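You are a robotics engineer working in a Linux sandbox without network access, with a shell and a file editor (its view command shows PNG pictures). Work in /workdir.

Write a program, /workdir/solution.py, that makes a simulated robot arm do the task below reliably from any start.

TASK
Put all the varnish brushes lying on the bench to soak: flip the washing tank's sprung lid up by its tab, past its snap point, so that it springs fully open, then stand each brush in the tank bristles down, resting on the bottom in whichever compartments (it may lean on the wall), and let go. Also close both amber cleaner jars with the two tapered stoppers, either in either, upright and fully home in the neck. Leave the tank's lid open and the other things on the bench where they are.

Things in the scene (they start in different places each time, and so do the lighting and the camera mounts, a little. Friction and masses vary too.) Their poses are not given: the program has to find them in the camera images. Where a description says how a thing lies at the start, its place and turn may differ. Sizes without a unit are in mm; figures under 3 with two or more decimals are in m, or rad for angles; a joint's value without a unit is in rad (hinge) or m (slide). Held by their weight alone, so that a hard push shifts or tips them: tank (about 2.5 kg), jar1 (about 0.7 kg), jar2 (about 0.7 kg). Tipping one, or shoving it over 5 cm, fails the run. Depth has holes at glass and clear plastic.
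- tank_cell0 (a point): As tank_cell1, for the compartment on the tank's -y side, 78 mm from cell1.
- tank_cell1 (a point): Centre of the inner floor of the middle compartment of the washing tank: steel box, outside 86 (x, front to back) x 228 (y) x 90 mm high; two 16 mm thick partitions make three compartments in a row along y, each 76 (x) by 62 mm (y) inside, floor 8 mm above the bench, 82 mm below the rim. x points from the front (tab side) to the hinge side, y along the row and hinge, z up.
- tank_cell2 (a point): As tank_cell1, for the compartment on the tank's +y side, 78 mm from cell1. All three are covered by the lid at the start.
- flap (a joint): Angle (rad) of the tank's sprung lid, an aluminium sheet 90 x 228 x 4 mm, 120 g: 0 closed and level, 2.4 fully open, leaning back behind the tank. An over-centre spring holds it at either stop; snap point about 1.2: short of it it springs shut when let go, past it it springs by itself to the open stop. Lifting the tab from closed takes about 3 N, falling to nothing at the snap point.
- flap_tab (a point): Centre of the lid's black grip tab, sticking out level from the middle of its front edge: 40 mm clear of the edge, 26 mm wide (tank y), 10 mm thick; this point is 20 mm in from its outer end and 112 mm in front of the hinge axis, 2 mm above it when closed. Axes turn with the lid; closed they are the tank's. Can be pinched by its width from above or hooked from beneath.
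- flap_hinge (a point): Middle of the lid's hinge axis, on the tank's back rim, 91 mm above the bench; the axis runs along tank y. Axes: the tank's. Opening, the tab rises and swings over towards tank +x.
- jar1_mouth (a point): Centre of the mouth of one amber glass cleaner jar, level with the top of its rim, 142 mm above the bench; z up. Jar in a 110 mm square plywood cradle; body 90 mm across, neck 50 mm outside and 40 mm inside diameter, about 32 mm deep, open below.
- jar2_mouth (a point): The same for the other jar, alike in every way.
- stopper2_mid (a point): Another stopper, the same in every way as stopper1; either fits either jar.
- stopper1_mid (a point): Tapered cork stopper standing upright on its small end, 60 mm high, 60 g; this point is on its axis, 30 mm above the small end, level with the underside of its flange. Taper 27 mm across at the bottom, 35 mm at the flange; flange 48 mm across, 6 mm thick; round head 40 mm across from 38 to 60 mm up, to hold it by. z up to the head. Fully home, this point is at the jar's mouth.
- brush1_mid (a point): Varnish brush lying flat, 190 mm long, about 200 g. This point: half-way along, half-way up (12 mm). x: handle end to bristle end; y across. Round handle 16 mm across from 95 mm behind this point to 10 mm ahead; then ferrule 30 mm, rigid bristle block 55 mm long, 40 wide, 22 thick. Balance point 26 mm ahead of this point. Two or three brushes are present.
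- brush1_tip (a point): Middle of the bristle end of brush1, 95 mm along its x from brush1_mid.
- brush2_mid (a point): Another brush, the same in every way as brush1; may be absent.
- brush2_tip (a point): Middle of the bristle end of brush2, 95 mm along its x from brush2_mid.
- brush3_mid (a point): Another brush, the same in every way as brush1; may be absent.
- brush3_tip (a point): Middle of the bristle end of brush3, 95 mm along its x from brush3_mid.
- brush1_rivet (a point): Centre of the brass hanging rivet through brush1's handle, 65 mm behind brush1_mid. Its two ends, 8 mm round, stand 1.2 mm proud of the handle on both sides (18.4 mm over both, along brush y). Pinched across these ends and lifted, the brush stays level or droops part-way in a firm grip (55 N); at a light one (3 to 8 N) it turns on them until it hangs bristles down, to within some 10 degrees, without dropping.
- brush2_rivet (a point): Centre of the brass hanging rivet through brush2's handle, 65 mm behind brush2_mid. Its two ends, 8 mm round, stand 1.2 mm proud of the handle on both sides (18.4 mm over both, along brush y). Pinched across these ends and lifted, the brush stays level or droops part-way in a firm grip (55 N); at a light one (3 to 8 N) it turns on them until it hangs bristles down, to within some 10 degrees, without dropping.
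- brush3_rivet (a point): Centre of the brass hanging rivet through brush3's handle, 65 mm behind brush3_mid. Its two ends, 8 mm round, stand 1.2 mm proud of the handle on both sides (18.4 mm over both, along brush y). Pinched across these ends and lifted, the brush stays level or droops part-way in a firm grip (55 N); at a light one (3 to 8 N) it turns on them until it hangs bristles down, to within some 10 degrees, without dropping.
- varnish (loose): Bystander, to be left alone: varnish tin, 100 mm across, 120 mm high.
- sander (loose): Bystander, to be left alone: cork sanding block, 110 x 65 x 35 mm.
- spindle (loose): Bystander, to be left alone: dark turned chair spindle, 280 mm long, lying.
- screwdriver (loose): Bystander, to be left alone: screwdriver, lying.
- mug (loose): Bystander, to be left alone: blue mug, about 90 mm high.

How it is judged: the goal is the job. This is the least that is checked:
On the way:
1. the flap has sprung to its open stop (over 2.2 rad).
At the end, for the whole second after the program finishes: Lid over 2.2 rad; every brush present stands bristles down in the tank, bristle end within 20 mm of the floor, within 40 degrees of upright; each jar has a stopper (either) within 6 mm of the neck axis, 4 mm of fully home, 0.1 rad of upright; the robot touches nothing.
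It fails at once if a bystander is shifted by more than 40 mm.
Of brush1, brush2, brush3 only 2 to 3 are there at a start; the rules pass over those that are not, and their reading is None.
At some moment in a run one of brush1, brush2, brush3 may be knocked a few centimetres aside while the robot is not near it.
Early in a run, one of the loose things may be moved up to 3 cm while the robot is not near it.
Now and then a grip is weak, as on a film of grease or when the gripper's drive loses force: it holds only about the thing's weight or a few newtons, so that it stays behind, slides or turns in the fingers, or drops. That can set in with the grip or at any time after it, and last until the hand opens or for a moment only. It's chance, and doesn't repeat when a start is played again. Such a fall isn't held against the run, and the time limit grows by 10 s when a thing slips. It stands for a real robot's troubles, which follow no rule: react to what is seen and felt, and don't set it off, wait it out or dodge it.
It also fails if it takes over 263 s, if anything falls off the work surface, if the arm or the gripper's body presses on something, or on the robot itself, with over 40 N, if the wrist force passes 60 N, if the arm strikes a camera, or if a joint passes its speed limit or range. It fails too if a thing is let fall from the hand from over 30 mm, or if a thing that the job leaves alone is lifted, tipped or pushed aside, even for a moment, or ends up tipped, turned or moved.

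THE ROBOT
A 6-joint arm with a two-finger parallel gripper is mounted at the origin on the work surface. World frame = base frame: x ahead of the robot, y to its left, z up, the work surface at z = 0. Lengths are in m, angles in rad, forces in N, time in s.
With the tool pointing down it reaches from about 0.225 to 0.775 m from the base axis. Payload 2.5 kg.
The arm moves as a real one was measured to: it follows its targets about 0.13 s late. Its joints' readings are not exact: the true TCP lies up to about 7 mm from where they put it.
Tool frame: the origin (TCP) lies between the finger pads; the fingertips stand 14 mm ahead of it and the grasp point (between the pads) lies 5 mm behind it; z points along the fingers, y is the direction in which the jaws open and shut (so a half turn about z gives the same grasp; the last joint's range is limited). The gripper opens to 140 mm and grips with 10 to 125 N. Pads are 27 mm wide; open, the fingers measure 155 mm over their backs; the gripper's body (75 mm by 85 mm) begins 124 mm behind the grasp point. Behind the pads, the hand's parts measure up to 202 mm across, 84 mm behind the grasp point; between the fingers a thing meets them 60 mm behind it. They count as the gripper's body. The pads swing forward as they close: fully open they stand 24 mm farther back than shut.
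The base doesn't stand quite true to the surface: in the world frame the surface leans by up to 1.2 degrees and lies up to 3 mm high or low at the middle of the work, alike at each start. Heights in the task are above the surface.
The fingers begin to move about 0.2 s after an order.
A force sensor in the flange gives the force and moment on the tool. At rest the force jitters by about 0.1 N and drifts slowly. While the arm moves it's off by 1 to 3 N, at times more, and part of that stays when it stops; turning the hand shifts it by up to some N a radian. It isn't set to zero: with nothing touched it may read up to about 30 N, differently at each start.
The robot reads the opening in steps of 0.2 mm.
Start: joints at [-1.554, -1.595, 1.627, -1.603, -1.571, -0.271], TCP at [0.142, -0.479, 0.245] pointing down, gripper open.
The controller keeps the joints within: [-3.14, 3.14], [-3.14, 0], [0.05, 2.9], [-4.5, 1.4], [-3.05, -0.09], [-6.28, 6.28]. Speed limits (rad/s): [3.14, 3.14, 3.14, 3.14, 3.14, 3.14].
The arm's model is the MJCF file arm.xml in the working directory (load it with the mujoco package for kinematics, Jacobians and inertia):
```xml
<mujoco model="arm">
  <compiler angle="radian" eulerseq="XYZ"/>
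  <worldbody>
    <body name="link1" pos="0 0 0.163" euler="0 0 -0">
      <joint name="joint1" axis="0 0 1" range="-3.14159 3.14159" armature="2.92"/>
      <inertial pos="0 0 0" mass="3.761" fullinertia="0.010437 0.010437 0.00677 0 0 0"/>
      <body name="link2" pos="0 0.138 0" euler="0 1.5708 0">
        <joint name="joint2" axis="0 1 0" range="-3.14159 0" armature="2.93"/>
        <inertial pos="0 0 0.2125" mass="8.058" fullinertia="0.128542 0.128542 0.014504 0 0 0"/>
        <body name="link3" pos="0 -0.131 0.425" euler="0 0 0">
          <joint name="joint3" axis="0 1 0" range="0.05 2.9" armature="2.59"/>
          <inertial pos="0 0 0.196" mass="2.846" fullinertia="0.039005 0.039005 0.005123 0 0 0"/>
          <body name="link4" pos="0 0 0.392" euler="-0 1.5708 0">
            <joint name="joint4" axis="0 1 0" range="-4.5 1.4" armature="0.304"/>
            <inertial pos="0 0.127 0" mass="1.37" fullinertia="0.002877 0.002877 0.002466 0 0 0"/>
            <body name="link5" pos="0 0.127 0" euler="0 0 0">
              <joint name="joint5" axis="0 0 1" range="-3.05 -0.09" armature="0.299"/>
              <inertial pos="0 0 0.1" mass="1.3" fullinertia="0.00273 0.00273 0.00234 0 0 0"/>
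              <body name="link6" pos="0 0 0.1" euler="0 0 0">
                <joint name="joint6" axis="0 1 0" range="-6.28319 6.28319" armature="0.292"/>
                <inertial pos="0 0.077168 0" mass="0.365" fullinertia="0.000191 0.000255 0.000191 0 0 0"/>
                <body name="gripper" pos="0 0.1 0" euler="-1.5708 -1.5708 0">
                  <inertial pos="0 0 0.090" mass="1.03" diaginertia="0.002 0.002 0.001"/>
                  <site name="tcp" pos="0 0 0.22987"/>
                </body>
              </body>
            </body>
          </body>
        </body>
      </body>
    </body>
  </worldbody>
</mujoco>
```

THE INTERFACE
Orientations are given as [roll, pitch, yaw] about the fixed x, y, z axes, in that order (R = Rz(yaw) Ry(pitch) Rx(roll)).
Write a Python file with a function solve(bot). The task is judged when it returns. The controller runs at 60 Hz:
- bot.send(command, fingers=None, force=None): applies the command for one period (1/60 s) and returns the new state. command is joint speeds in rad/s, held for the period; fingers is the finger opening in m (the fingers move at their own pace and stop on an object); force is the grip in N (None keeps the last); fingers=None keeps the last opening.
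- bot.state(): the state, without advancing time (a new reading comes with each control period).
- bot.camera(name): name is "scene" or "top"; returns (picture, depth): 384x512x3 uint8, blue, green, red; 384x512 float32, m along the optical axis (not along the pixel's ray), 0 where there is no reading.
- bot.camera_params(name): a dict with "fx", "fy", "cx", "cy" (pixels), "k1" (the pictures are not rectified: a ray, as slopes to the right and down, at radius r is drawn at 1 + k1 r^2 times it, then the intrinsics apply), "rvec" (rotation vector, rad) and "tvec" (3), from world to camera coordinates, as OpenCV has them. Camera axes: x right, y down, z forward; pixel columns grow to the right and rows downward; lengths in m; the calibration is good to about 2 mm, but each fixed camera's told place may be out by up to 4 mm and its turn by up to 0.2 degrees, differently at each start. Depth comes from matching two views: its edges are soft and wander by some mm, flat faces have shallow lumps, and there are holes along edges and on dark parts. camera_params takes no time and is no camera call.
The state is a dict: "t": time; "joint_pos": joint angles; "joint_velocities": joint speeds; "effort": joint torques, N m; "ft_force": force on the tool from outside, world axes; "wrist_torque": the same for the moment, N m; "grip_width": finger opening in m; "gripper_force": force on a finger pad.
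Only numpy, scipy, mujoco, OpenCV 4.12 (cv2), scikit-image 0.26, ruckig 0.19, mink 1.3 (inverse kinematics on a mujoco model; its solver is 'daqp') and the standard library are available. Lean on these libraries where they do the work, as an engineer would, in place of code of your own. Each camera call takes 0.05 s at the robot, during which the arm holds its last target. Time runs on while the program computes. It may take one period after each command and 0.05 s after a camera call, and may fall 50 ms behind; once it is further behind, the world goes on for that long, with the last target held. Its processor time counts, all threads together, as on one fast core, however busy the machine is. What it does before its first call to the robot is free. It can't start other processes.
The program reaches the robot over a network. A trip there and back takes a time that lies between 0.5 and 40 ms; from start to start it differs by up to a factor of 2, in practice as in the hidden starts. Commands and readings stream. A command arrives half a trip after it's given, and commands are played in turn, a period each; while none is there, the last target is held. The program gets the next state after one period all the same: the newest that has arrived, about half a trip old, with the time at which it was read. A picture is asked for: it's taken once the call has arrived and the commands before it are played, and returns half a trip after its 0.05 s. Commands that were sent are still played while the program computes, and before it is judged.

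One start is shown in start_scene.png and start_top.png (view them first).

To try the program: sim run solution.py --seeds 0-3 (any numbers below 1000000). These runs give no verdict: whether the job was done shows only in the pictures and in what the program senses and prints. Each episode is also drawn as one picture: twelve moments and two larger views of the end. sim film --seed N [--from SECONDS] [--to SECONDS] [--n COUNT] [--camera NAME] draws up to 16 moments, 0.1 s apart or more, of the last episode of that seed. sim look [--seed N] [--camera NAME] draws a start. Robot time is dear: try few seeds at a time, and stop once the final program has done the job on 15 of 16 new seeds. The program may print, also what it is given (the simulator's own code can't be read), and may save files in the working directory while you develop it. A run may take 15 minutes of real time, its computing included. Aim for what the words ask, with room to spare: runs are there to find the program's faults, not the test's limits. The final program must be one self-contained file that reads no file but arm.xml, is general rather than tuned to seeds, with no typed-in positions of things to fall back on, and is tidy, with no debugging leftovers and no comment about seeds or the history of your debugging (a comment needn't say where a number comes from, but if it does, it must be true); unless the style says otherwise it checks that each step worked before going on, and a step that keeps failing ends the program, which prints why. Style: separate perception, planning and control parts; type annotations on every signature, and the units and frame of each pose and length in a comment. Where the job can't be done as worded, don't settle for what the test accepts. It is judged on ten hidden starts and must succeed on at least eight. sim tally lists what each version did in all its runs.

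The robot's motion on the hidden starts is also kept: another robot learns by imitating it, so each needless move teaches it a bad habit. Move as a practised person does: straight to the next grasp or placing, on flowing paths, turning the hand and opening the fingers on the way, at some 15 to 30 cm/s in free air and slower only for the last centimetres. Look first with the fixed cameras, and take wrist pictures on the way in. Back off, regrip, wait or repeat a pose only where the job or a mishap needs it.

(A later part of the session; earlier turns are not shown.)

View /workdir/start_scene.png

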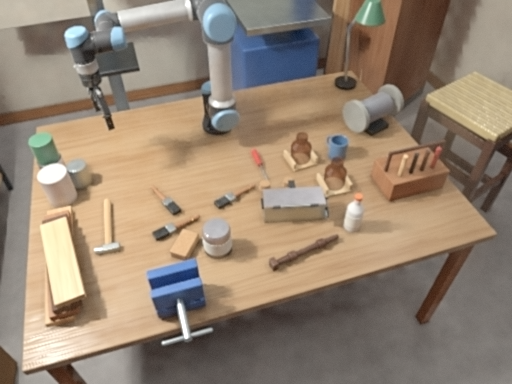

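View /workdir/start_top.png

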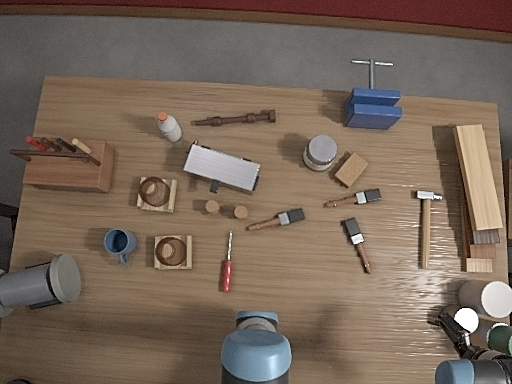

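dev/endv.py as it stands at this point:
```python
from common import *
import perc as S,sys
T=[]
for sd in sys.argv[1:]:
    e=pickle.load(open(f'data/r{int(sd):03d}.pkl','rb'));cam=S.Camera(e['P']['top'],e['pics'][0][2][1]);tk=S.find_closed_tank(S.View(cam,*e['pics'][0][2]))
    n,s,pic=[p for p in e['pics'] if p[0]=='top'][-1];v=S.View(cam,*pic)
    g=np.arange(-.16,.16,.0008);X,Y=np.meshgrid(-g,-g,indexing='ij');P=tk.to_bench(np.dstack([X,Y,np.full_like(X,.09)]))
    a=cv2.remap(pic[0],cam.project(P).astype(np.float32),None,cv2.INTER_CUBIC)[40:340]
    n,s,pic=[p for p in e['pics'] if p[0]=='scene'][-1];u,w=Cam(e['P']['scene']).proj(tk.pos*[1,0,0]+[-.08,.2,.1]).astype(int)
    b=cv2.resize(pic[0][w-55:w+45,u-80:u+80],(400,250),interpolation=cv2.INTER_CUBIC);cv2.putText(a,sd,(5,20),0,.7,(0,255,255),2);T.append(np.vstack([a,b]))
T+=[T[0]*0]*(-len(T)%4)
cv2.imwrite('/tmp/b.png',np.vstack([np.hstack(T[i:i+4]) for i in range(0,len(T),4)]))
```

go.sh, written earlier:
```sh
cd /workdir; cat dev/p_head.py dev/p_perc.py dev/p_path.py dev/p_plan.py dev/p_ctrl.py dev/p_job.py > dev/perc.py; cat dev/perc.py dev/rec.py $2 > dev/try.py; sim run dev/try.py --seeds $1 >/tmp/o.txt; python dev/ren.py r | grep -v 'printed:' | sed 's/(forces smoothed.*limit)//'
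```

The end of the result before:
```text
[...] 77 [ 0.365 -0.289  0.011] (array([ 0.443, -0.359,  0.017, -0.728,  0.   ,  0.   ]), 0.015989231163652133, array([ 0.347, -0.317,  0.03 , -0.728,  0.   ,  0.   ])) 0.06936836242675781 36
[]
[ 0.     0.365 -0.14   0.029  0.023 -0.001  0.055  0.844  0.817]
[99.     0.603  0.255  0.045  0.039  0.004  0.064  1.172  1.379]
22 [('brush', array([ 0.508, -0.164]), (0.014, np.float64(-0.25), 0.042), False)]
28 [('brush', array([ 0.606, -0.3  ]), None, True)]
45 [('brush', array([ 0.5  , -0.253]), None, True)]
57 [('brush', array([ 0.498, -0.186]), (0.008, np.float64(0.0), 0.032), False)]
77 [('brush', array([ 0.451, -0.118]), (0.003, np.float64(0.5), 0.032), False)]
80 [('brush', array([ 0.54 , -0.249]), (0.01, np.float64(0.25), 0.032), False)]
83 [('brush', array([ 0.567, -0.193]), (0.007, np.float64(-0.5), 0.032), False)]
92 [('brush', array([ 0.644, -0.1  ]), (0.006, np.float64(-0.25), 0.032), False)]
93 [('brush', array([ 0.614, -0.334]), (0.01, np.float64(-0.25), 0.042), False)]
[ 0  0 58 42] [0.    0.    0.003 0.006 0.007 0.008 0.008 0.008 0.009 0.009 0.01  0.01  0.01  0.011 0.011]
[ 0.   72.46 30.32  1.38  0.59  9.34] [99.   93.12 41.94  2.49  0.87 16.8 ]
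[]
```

```bash
cd /workdir && bash dev/go.sh 28,45,77,83 2>&1 | cut -c1-220
```

```text
seed 28: ran (59.08 s, 0.54 s of it while the program computed)
  peaks : {'wrist_N': 10.19, 'joint_speed': 0.48}
     10.3 s: DBG pinch 0.0175 want 0.0175 gap 0.050 tilt 0.00 open 0.042
     14.3 s: DBG angle -0.084 hold 0.11
     16.0 s: DBG floor True -0.7 w 0.0175
     20.3 s: DBG pinch 0.0175 want 0.0175 gap 0.050 tilt 0.00 open 0.042
     23.6 s: DBG angle -0.075 hold -0.11
     25.2 s: DBG floor True -0.4 w 0.0175
     29.8 s: DBG pinch 0.0126 want 0.0135 gap 0.010 tilt 0.60 open 0.042
     35.0 s: DBG a brush has moved
     35.0 s: DBG new stopper Thing(tip=array([ 0.48597293, -0.00799665,  0.        ]), axis=array([ 0.,  0., -1.]), length=0.06, ready=True, on_edge=False)
     35.0 s: DBG new stopper Thing(tip=array([0.42136533, 0.16781741, 0.        ]), axis=array([ 0.,  0., -1.]), length=0.06, ready=True, on_edge=False)
     38.1 s: DBG pinch 0.0175 want 0.0175 gap 0.050 tilt 0.00 open 0.042
     40.9 s: DBG angle 0.057 hold -0.11
     42.5 s: DBG floor True -0.2 w 0.0175
     45.5 s: DBG pinch 0.0382 want 0.0382 gap 0.028 tilt 0.00 open 0.066
     49.4 s: DBG home True -0.4 w 0.0382 gave [ 0.1 -0. ]
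     52.4 s: DBG pinch 0.0382 want 0.0382 gap 0.019 tilt 0.00 open 0.066
     56.7 s: DBG home True -0.5 w 0.0382 gave [-0. -0.]
     57.6 s: done: lid open, 3 brushes in the tank, both jars closed
seed 45: ran (41.69 s, 0.26 s of it while the program computed)
  peaks : {'wrist_N': 9.62, 'joint_speed': 0.44}
      9.7 s: DBG pinch 0.0175 want 0.0175 gap 0.050 tilt 0.00 open 0.042
     13.2 s: DBG angle -0.128 hold -0.11
     15.0 s: DBG floor True -0.4 w 0.0175
     18.6 s: DBG pinch 0.0382 want 0.0382 gap 0.029 tilt 0.00 open 0.066
     22.9 s: DBG home True -0.6 w 0.0382 gave [-0. -0.]
     26.4 s: DBG pinch 0.0382 want 0.0382 gap 0.023 tilt 0.00 open 0.066
     30.2 s: DBG home True -0.4 w 0.0382 gave [ 0.6 -0.6]
     34.8 s: DBG pinch 0.0175 want 0.0175 gap 0.050 tilt 0.00 open 0.042
     37.8 s: DBG angle 0.019 hold -0.11
     39.4 s: DBG floor True -0.3 w 0.0175
     40.3 s: done: lid open, 2 brushes in the tank, both jars closed
seed 77: ran (57.58 s, 0.38 s of it while the program computed)
  peaks : {'wrist_N': 8.78, 'joint_speed': 0.75}
      9.5 s: DBG pinch 0.0175 want 0.0175 gap 0.030 tilt 0.00 open 0.042
     13.0 s: DBG angle -0.089 hold -0.11
     14.7 s: DBG floor True -0.7 w 0.0175
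     19.4 s: DBG pinch 0.0175 want 0.0175 gap 0.033 tilt 0.00 open 0.042
     22.7 s: DBG angle -0.019 hold -0.11
     24.3 s: DBG floor True -0.5 w 0.0175
     28.1 s: DBG pinch 0.0130 want 0.0135 gap 0.010 tilt 0.00 open 0.042
     32.4 s: DBG a brush has moved
     32.4 s: DBG new stopper Thing(tip=array([0.44502049, 0.18172918, 0.        ]), axis=array([ 0.,  0., -1.]), length=0.06, ready=True, on_edge=False)
     32.4 s: DBG new stopper Thing(tip=array([ 0.44641743, -0.04213868,  0.        ]), axis=array([ 0.,  0., -1.]), length=0.06, ready=True, on_edge=False)
     35.6 s: DBG pinch 0.0175 want 0.0175 gap 0.023 tilt 0.00 open 0.042
     37.8 s: DBG angle -0.166 hold -0.11
     39.6 s: DBG floor True -0.1 w 0.0175
     42.9 s: DBG pinch 0.0382 want 0.0382 gap 0.033 tilt 0.00 open 0.066
     48.4 s: DBG home True -0.5 w 0.0382 gave [0.4 1. ]
     51.6 s: DBG pinch 0.0382 want 0.0382 gap 0.030 tilt 0.00 open 0.066
     55.2 s: DBG home True -0.5 w 0.0382 gave [ 0. -0.]
     56.1 s: done: lid open, 3 brushes in the tank, both jars closed
seed 83: ran (39.61 s, 0.26 s of it while the program computed)
  peaks : {'wrist_N': 10.38, 'joint_speed': 0.36}
      9.4 s: DBG pinch 0.0175 want 0.0175 gap 0.050 tilt 0.00 open 0.042
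     12.9 s: DBG angle -0.053 hold -0.11
     14.4 s: DBG floor True 0.3 w 0.0175
     17.9 s: DBG pinch 0.0387 want 0.0382 gap 0.026 tilt 0.00 open 0.066
     21.6 s: DBG home True 0.1 w 0.0387 gave [ 0.  -0.1]
     24.8 s: DBG pinch 0.0385 want 0.0382 gap 0.028 tilt 0.00 open 0.066
     28.8 s: DBG home True 1.8 w 0.0382 gave [-0.2 -1.7]
     33.0 s: DBG pinch 0.0175 want 0.0175 gap 0.050 tilt 0.00 open 0.042
     35.7 s: DBG angle 0.009 hold 0.11
     37.3 s: DBG floor True -0.2 w 0.0175
     38.2 s: done: lid open, 2 brushes in the tank, both jars closed
seed 28 drawn, picture: /workdir/pics/film_178_28.png
seed 45 drawn, picture: /workdir/pics/film_178_45.png
seed 77 drawn, picture: /workdir/pics/film_178_77.png
seed 83 drawn, picture: /workdir/pics/film_178_83.png
4 run
```

View /workdir/pics/film_178_28.png

```bash
cd /workdir && python dev/endv.py 28 45 77 83; sed -i 's/x/x/' dev/go.sh; bash dev/go.sh 30,32,35,36 dev/inj_drop.py 2>&1 | cut -c1-250
```

View /tmp/b.png

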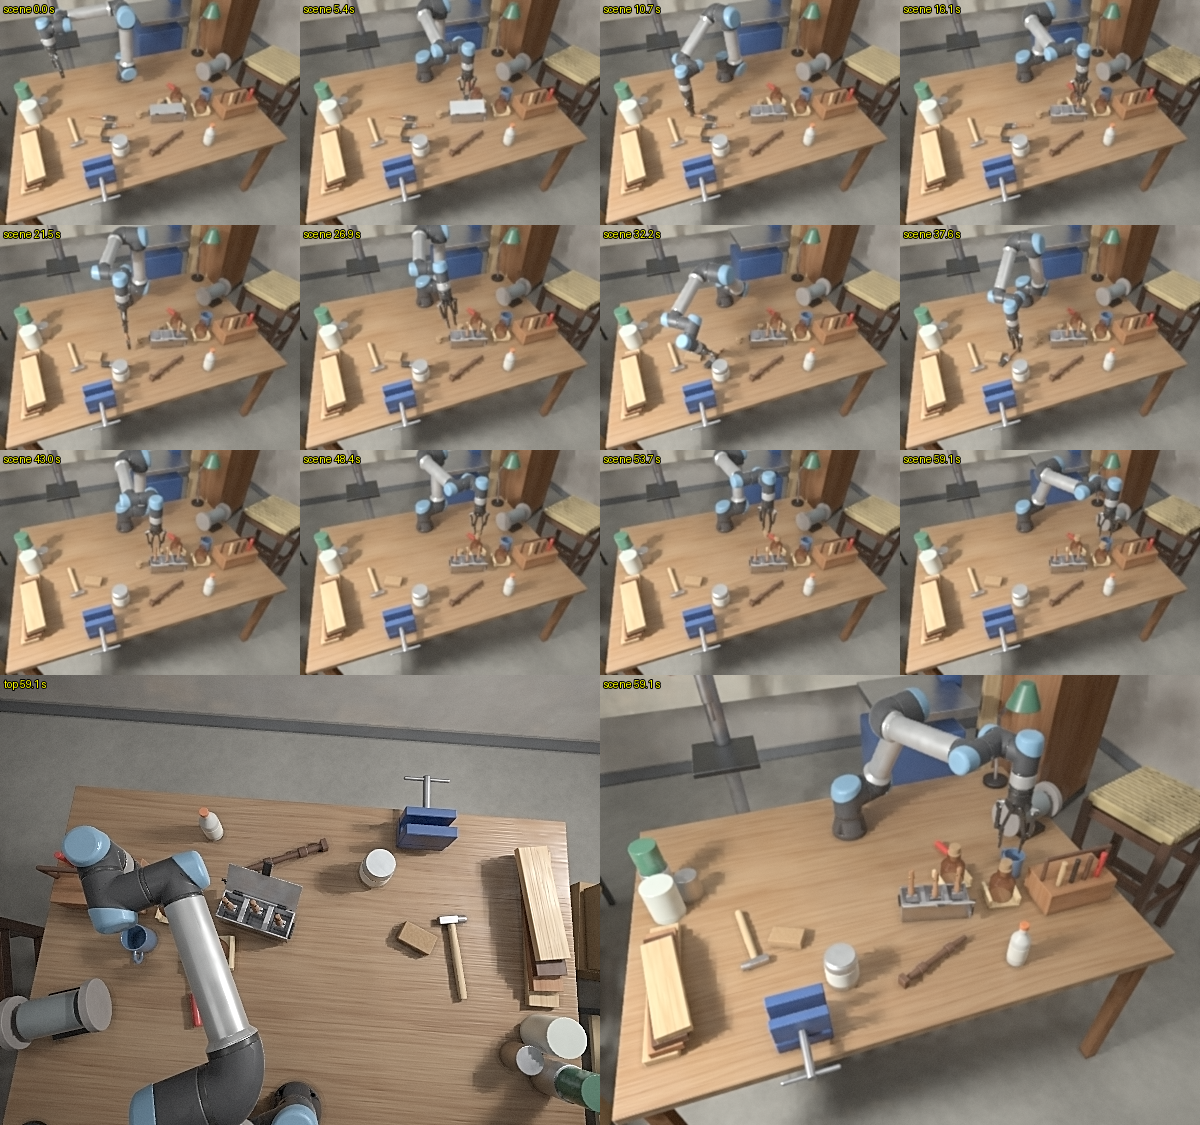

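```text
seed 30: ran (44.17 s, 2.77 s of it while the program computed)
  peaks : {'wrist_N': 7.32, 'joint_speed': 0.43}
      6.2 s: DBG jar moved [-19.6  20.6   0. ]
      9.4 s: DBG pinch 0.0175 want 0.0175 gap 0.050 tilt 0.00 open 0.042
    INJECT drop b 11.0
     12.1 s: it slipped out of the fingers
     13.7 s: DBG a brush has moved
     13.7 s: DBG new stopper Thing(tip=array([0.55967902, 0.0761458 , 0.        ]), axis=array([ 0.,  0., -1.]), length=0.06, ready=True, on_edge=False)
     13.7 s: DBG new stopper Thing(tip=array([0.51305069, 0.01141295, 0.024     ]), axis=array([-0.76366939, -0.64560751,  0.        ]), length=0.06, ready=False, on_edge=False)
     17.3 s: DBG pinch 0.0175 want 0.0175 gap 0.014 tilt 0.00 open 0.042
     20.6 s: DBG angle -0.174 hold 0.11
     22.4 s: DBG floor True -0.6 w 0.0175
     25.9 s: DBG pinch 0.0382 want 0.0382 gap 0.015 tilt 0.00 open 0.066
    INJECT drop s 27.3
     28.1 s: it slipped out of the fingers
     30.9 s: DBG new stopper Thing(tip=array([0.516547  , 0.00836922, 0.024     ]), axis=array([-0.69692364, -0.71714534,  0.        ]), length=0.06, ready=False, on_edge=False)
     31.7 s: DBG new stopper Thing(tip=array([0.52064455, 0.01111613, 0.024     ]), axis=array([-0.67703608, -0.73594983,  0.        ]), length=0.06, ready=False, on_edge=False)
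     32.1 s: DBG new stopper Thing(tip=array([0.51606531, 0.00881703, 0.024     ]), axis=array([-0.7065413 , -0.70767181,  0.        ]), length=0.06, ready=False, on_edge=False)
     32.5 s: DBG new stopper Thing(tip=array([0.51284843, 0.01053411, 0.024     ]), axis=array([-0.76270012, -0.64675229,  0.        ]), length=0.06, ready=False, on_edge=False)
     32.5 s: there is no room to take a stopper
     34.0 s: DBG new stopper Thing(tip=array([0.51771437, 0.01008673, 0.024     ]), axis=array([-0.68608846, -0.72751813,  0.        ]), length=0.06, ready=False, on_edge=False)
     35.7 s: there is no room to take a stopper
     36.4 s: DBG new stopper Thing(tip=array([0.5172193 , 0.00710877, 0.024     ]), axis=array([-0.66898976, -0.74327162,  0.        ]), length=0.06, ready=False, on_edge=False)
     37.3 s: DBG new stopper Thing(tip=array([0.51473593, 0.0049828 , 0.024     ]), axis=array([-0.65380238, -0.75666535,  0.        ]), length=0.06, ready=False, on_edge=False)
     37.7 s: DBG new stopper Thing(tip=array([0.51767392, 0.01011589, 0.024     ]), axis=array([-0.68198828, -0.7313631 ,  0.        ]), length=0.06, ready=False, on_edge=False)
     38.1 s: DBG new stopper Thing(tip=array([0.51436382, 0.00580617, 0.024     ]), axis=array([-0.66507838, -0.74677356,  0.        ]), length=0.06, ready=False, on_edge=False)
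     38.5 s: there is no room to take a stopper
     38.5 s: DBG new stopper Thing(tip=array([0.51792839, 0.01017587, 0.024     ]), axis=array([-0.67703608, -0.73594983,  0.        ]), length=0.06, ready=False, on_edge=False)
     39.2 s: DBG new stopper Thing(tip=array([0.515065  , 0.00594561, 0.024     ]), axis=array([-0.66507838, -0.74677356,  0.        ]), length=0.06, ready=False, on_edge=False)
     39.6 s: DBG new stopper Thing(tip=array([0.51789564, 0.00980868, 0.024     ]), axis=array([-0.67205303, -0.74050302,  0.        ]), length=0.06, ready=False, on_edge=False)
     40.0 s: DBG new stopper Thing(tip=array([0.51370409, 0.00705108, 0.024     ]), axis=array([-0.68636416, -0.72725803,  0.        ]), length=0.06, ready=False, on_edge=False)
     40.4 s: DBG new stopper Thing(tip=array([0.51969677, 0.01267733, 0.024     ]), axis=array([-0.76270012, -0.64675229,  0.        ]), length=0.06, ready=False, on_edge=False)
     40.9 s: DBG new stopper Thing(tip=array([0.51408097, 0.00656383, 0.024     ]), axis=array([-0.67703608, -0.73594983,  0.        ]), length=0.06, ready=False, on_edge=False)
     41.3 s: there is no room to take a stopper
     41.3 s: DBG new stopper Thing(tip=array([0.51773235, 0.0102858 , 0.024     ]), axis=array([-0.67813924, -0.73493344,  0.        ]), length=0.06, ready=False, on_edge=False)
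     42.0 s: DBG new stopper Thing(tip=array([0.51409044, 0.0063109 , 0.024     ]), axis=array([-0.67205303, -0.74050302,  0.        ]), length=0.06, ready=False, on_edge=False)
     42.0 s: there is no room to take a stopper
     42.0 s: DBG new stopper Thing(tip=array([0.51799765, 0.00962686, 0.024     ]), axis=array([-0.67010392, -0.7422673 ,  0.        ]), length=0.06, ready=False, on_edge=False)
    Gave up: there is no room to take a stopper
seed 32: ran (91.29 s, 2.17 s of it while the program computed)
  peaks : {'wrist_N': 10.1, 'joint_speed': 0.49}
      8.8 s: DBG tank moved [2.8 2.9 0. ] -0.013
      9.2 s: DBG pinch 0.0175 want 0.0175 gap 0.025 tilt 0.00 open 0.042
    INJECT drop b 11.5
     12.4 s: it slipped out of the fingers
     14.1 s: DBG cells [False, True, False] lid True
     14.1 s: DBG new stopper Thing(tip=array([ 0.54405589, -0.08584385,  0.        ]), axis=array([ 0.,  0., -1.]), length=0.06, ready=True, on_edge=False)
     14.1 s: DBG new stopper Thing(tip=array([0.46803265, 0.09906368, 0.        ]), axis=array([ 0.,  0., -1.]), length=0.06, ready=True, on_edge=False)
     17.2 s: DBG pinch 0.0175 want 0.0175 gap 0.050 tilt 0.00 open 0.042
     21.6 s: DBG angle -0.045 hold -0.11
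     23.3 s: DBG floor True -0.4 w 0.0175
     23.5 s: DBG a brush has moved
     23.5 s: DBG new stopper Thing(tip=array([ 0.54318015, -0.0879861 ,  0.        ]), axis=array([ 0.,  0., -1.]), length=0.06, ready=True, on_edge=False)
     26.7 s: DBG new stopper Thing(tip=array([0.46806365, 0.09925249, 0.        ]), axis=array([ 0.,  0., -1.]), length=0.06, ready=True, on_edge=False)
     27.1 s: DBG pinch 0.0382 want 0.0382 gap 0.019 tilt 0.00 open 0.066
    INJECT drop s 28.2
     29.3 s: it slipped out of the fingers
     30.6 s: DBG new stopper Thing(tip=array([0.46847235, 0.19325622, 0.024     ]), axis=array([ 0.98690667, -0.16129234,  0.        ]), length=0.06, ready=False, on_edge=False)
     32.0 s: DBG new stopper Thing(tip=array([0.46800031, 0.09889313, 0.        ]), axis=array([ 0.,  0., -1.]), length=0.06, ready=True, on_edge=False)
     35.6 s: DBG pinch 0.0382 want 0.0382 gap 0.045 tilt 0.00 open 0.066
     39.4 s: DBG home True -0.2 w 0.0382 gave [ 0.5 -2.8]
     42.9 s: DBG pinch 0.0460 want 0.047 gap 0.039 tilt 0.00 open 0.07
     47.9 s: DBG new stopper Thing(tip=array([0.39791974, 0.125493  , 0.024     ]), axis=array([-0.93423455, -0.35665924,  0.        ]), length=0.06, ready=False, on_edge=False)
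     48.4 s: DBG new stopper Thing(tip=array([0.39270839, 0.12278233, 0.024     ]), axis=array([-0.92766368, -0.37341678,  0.        ]), length=0.06, ready=False, on_edge=False)
     48.8 s: DBG new stopper Thing(tip=array([0.39405164, 0.11785872, 0.024     ]), axis=array([-0.89322953, -0.44960094,  0.        ]), length=0.06, ready=False, on_edge=False)
     52.0 s: DBG pinch 0.0460 want 0.047 gap 0.043 tilt 0.00 open 0.07
     55.5 s: DBG new stopper Thing(tip=array([0.390982  , 0.12787524, 0.024     ]), axis=array([-0.97525175, -0.22109734,  0.        ]), length=0.06, ready=False, on_edge=False)
     59.5 s: DBG pinch 0.0457 want 0.047 gap 0.050 tilt 0.00 open 0.07
     63.0 s: DBG new stopper Thing(tip=array([0.39431822, 0.11418708, 0.024     ]), axis=array([-0.85117917, -0.52487524,  0.        ]), length=0.06, ready=False, on_edge=False)
     63.5 s: DBG new stopper Thing(tip=array([0.39174708, 0.11967914, 0.024     ]), axis=array([-0.91346836, -0.40690976,  0.        ]), length=0.06, ready=False, on_edge=False)
     67.1 s: DBG pinch 0.0460 want 0.047 gap 0.043 tilt 0.00 open 0.07
     70.7 s: DBG new stopper Thing(tip=array([0.39128302, 0.12603242, 0.024     ]), axis=array([-0.96311734, -0.26908177,  0.        ]), length=0.06, ready=False, on_edge=False)
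     74.8 s: DBG pinch 0.0385 want 0.0382 gap 0.004 tilt 0.50 open 0.066
     78.5 s: DBG home True 27.7 w 0.0385 gave [0.1 0. ]
     78.5 s: the stopper met the rim
     80.0 s: DBG home True 6.9 w 0.0385 gave [-7.7 -1.9]
     84.6 s: DBG pinch 0.0175 want 0.0175 gap 0.050 tilt 0.00 open 0.042
     87.2 s: DBG angle 0.097 hold 0.11
     88.8 s: DBG floor True 0.3 w 0.0175
     89.8 s: done: lid open, 3 brushes in the tank, both jars closed
seed 35: ran (58.49 s, 0.78 s of it while the program computed)
  peaks : {'wrist_N': 8.15, 'joint_speed': 0.55}
      9.9 s: DBG new stopper Thing(tip=array([0.5026979 , 0.06134753, 0.        ]), axis=array([ 0.,  0., -1.]), length=0.06, ready=True, on_edge=False)
     10.2 s: DBG pinch 0.0175 want 0.0175 gap 0.016 tilt 0.00 open 0.042
    INJECT drop b 12.2
     13.2 s: it slipped out of the fingers
     14.9 s: DBG stray Thing(tip=array([0.60116328, 0.095363  , 0.02026666]), axis=array([ 0.34202014, -0.93969262,  0.        ]), length=0.19, ready=False, on_edge=True)
     14.9 s: DBG new stopper Thing(tip=array([0.50308298, 0.06170468, 0.        ]), axis=array([ 0.,  0., -1.]), length=0.06, ready=True, on_edge=False)
     14.9 s: DBG new stopper Thing(tip=array([0.43612977, 0.18300173, 0.        ]), axis=array([ 0.,  0., -1.]), length=0.06, ready=True, on_edge=False)
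     18.0 s: DBG stray Thing(tip=array([0.60395585, 0.09644108, 0.02014763]), axis=array([ 0.37460659, -0.92718385,  0.        ]), length=0.19, ready=False, on_edge=True)
     18.4 s: DBG pinch 0.0175 want 0.0175 gap 0.043 tilt 0.00 open 0.042
     22.5 s: DBG angle -0.128 hold 0.11
     24.2 s: DBG floor True -0.9 w 0.0175
     28.2 s: DBG pinch 0.0130 want 0.0135 gap 0.009 tilt 0.30 open 0.03
     33.1 s: DBG a brush has moved
     33.1 s: DBG new stopper Thing(tip=array([0.5031569 , 0.06191967, 0.        ]), axis=array([ 0.,  0., -1.]), length=0.06, ready=True, on_edge=False)
     33.1 s: DBG new stopper Thing(tip=array([0.43623699, 0.18329286, 0.        ]), axis=array([ 0.,  0., -1.]), length=0.06, ready=True, on_edge=False)
     36.0 s: DBG pinch 0.0175 want 0.0175 gap 0.048 tilt 0.00 open 0.042
     38.9 s: DBG angle -0.139 hold 0.11
     40.7 s: DBG floor True -0.4 w 0.0175
     44.0 s: DBG pinch 0.0382 want 0.0382 gap 0.036 tilt 0.00 open 0.066
    INJECT drop s 45.7
     46.5 s: it slipped out of the fingers
     49.4 s: DBG new stopper Thing(tip=array([0.43589463, 0.1836051 , 0.        ]), axis=array([ 0.,  0., -1.]), length=0.06, ready=True, on_edge=False)
     52.4 s: DBG pinch 0.0382 want 0.0382 gap 0.027 tilt 0.00 open 0.066
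     56.1 s: DBG home True -0.5 w 0.0382 gave [-0. -0.]
     57.0 s: done: lid open, 2 brushes in the tank, both jars closed
seed 36: ran (65.91 s, 1.7 s of it while the program computed)
  peaks : {'wrist_N': 7.59, 'joint_speed': 0.5}
      9.5 s: DBG pinch 0.0175 want 0.0175 gap 0.050 tilt 0.00 open 0.042
    INJECT drop b 11.1
     12.1 s: it slipped out of the fingers
     13.6 s: DBG a brush has moved
     13.6 s: DBG new stopper Thing(tip=array([0.47495174, 0.05980292, 0.        ]), axis=array([ 0.,  0., -1.]), length=0.06, ready=True, on_edge=False)
     13.6 s: DBG new stopper Thing(tip=array([0.4610326 , 0.18738451, 0.        ]), axis=array([ 0.,  0., -1.]), length=0.06, ready=True, on_edge=False)
     16.3 s: DBG pinch 0.0175 want 0.0175 gap 0.024 tilt 0.00 open 0.042
     19.3 s: DBG angle -0.069 hold 0.11
     21.0 s: DBG floor True -0.6 w 0.0175
     24.2 s: DBG pinch 0.0382 want 0.0382 gap 0.026 tilt 0.00 open 0.066
    INJECT drop s 25.3
     26.2 s: it slipped out of the fingers
     27.9 s: DBG new stopper Thing(tip=array([0.4610314 , 0.18716413, 0.        ]), axis=array([ 0.,  0., -1.]), length=0.06, ready=True, on_edge=False)
     29.3 s: DBG new stopper Thing(tip=array([0.54550535, 0.08970363, 0.024     ]), axis=array([0.9354985 , 0.35333066, 0.        ]), length=0.06, ready=False, on_edge=False)
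     33.7 s: DBG pinch 0.0382 want 0.0382 gap 0.023 tilt 0.00 open 0.066
     38.0 s: DBG home True -3.1 w 0.0382 gave [0.1 0.1]
     42.7 s: DBG pinch 0.0380 want 0.0382 gap 0.004 tilt 0.50 open 0.066
     47.3 s: DBG home True 2.7 w 0.0380 gave [-0. -0.]
     51.9 s: DBG pinch 0.0130 want 0.0135 gap 0.010 tilt 0.00 open 0.03
     56.2 s: DBG a brush has moved
     59.1 s: DBG pinch 0.0175 want 0.0175 gap 0.015 tilt 0.00 open 0.042
     62.0 s: DBG angle 0.017 hold -0.11
     63.5 s: DBG floor True 0.0 w 0.0175
     64.4 s: done: lid open, 2 brushes in the tank, both jars closed
seed 30 drawn, picture: /workdir/pics/film_182_30.png
seed 32 drawn, picture: /workdir/pics/film_182_32.png
seed 35 drawn, picture: /workdir/pics/film_182_35.png
seed 36 drawn, picture: /workdir/pics/film_182_36.png
4 run
```

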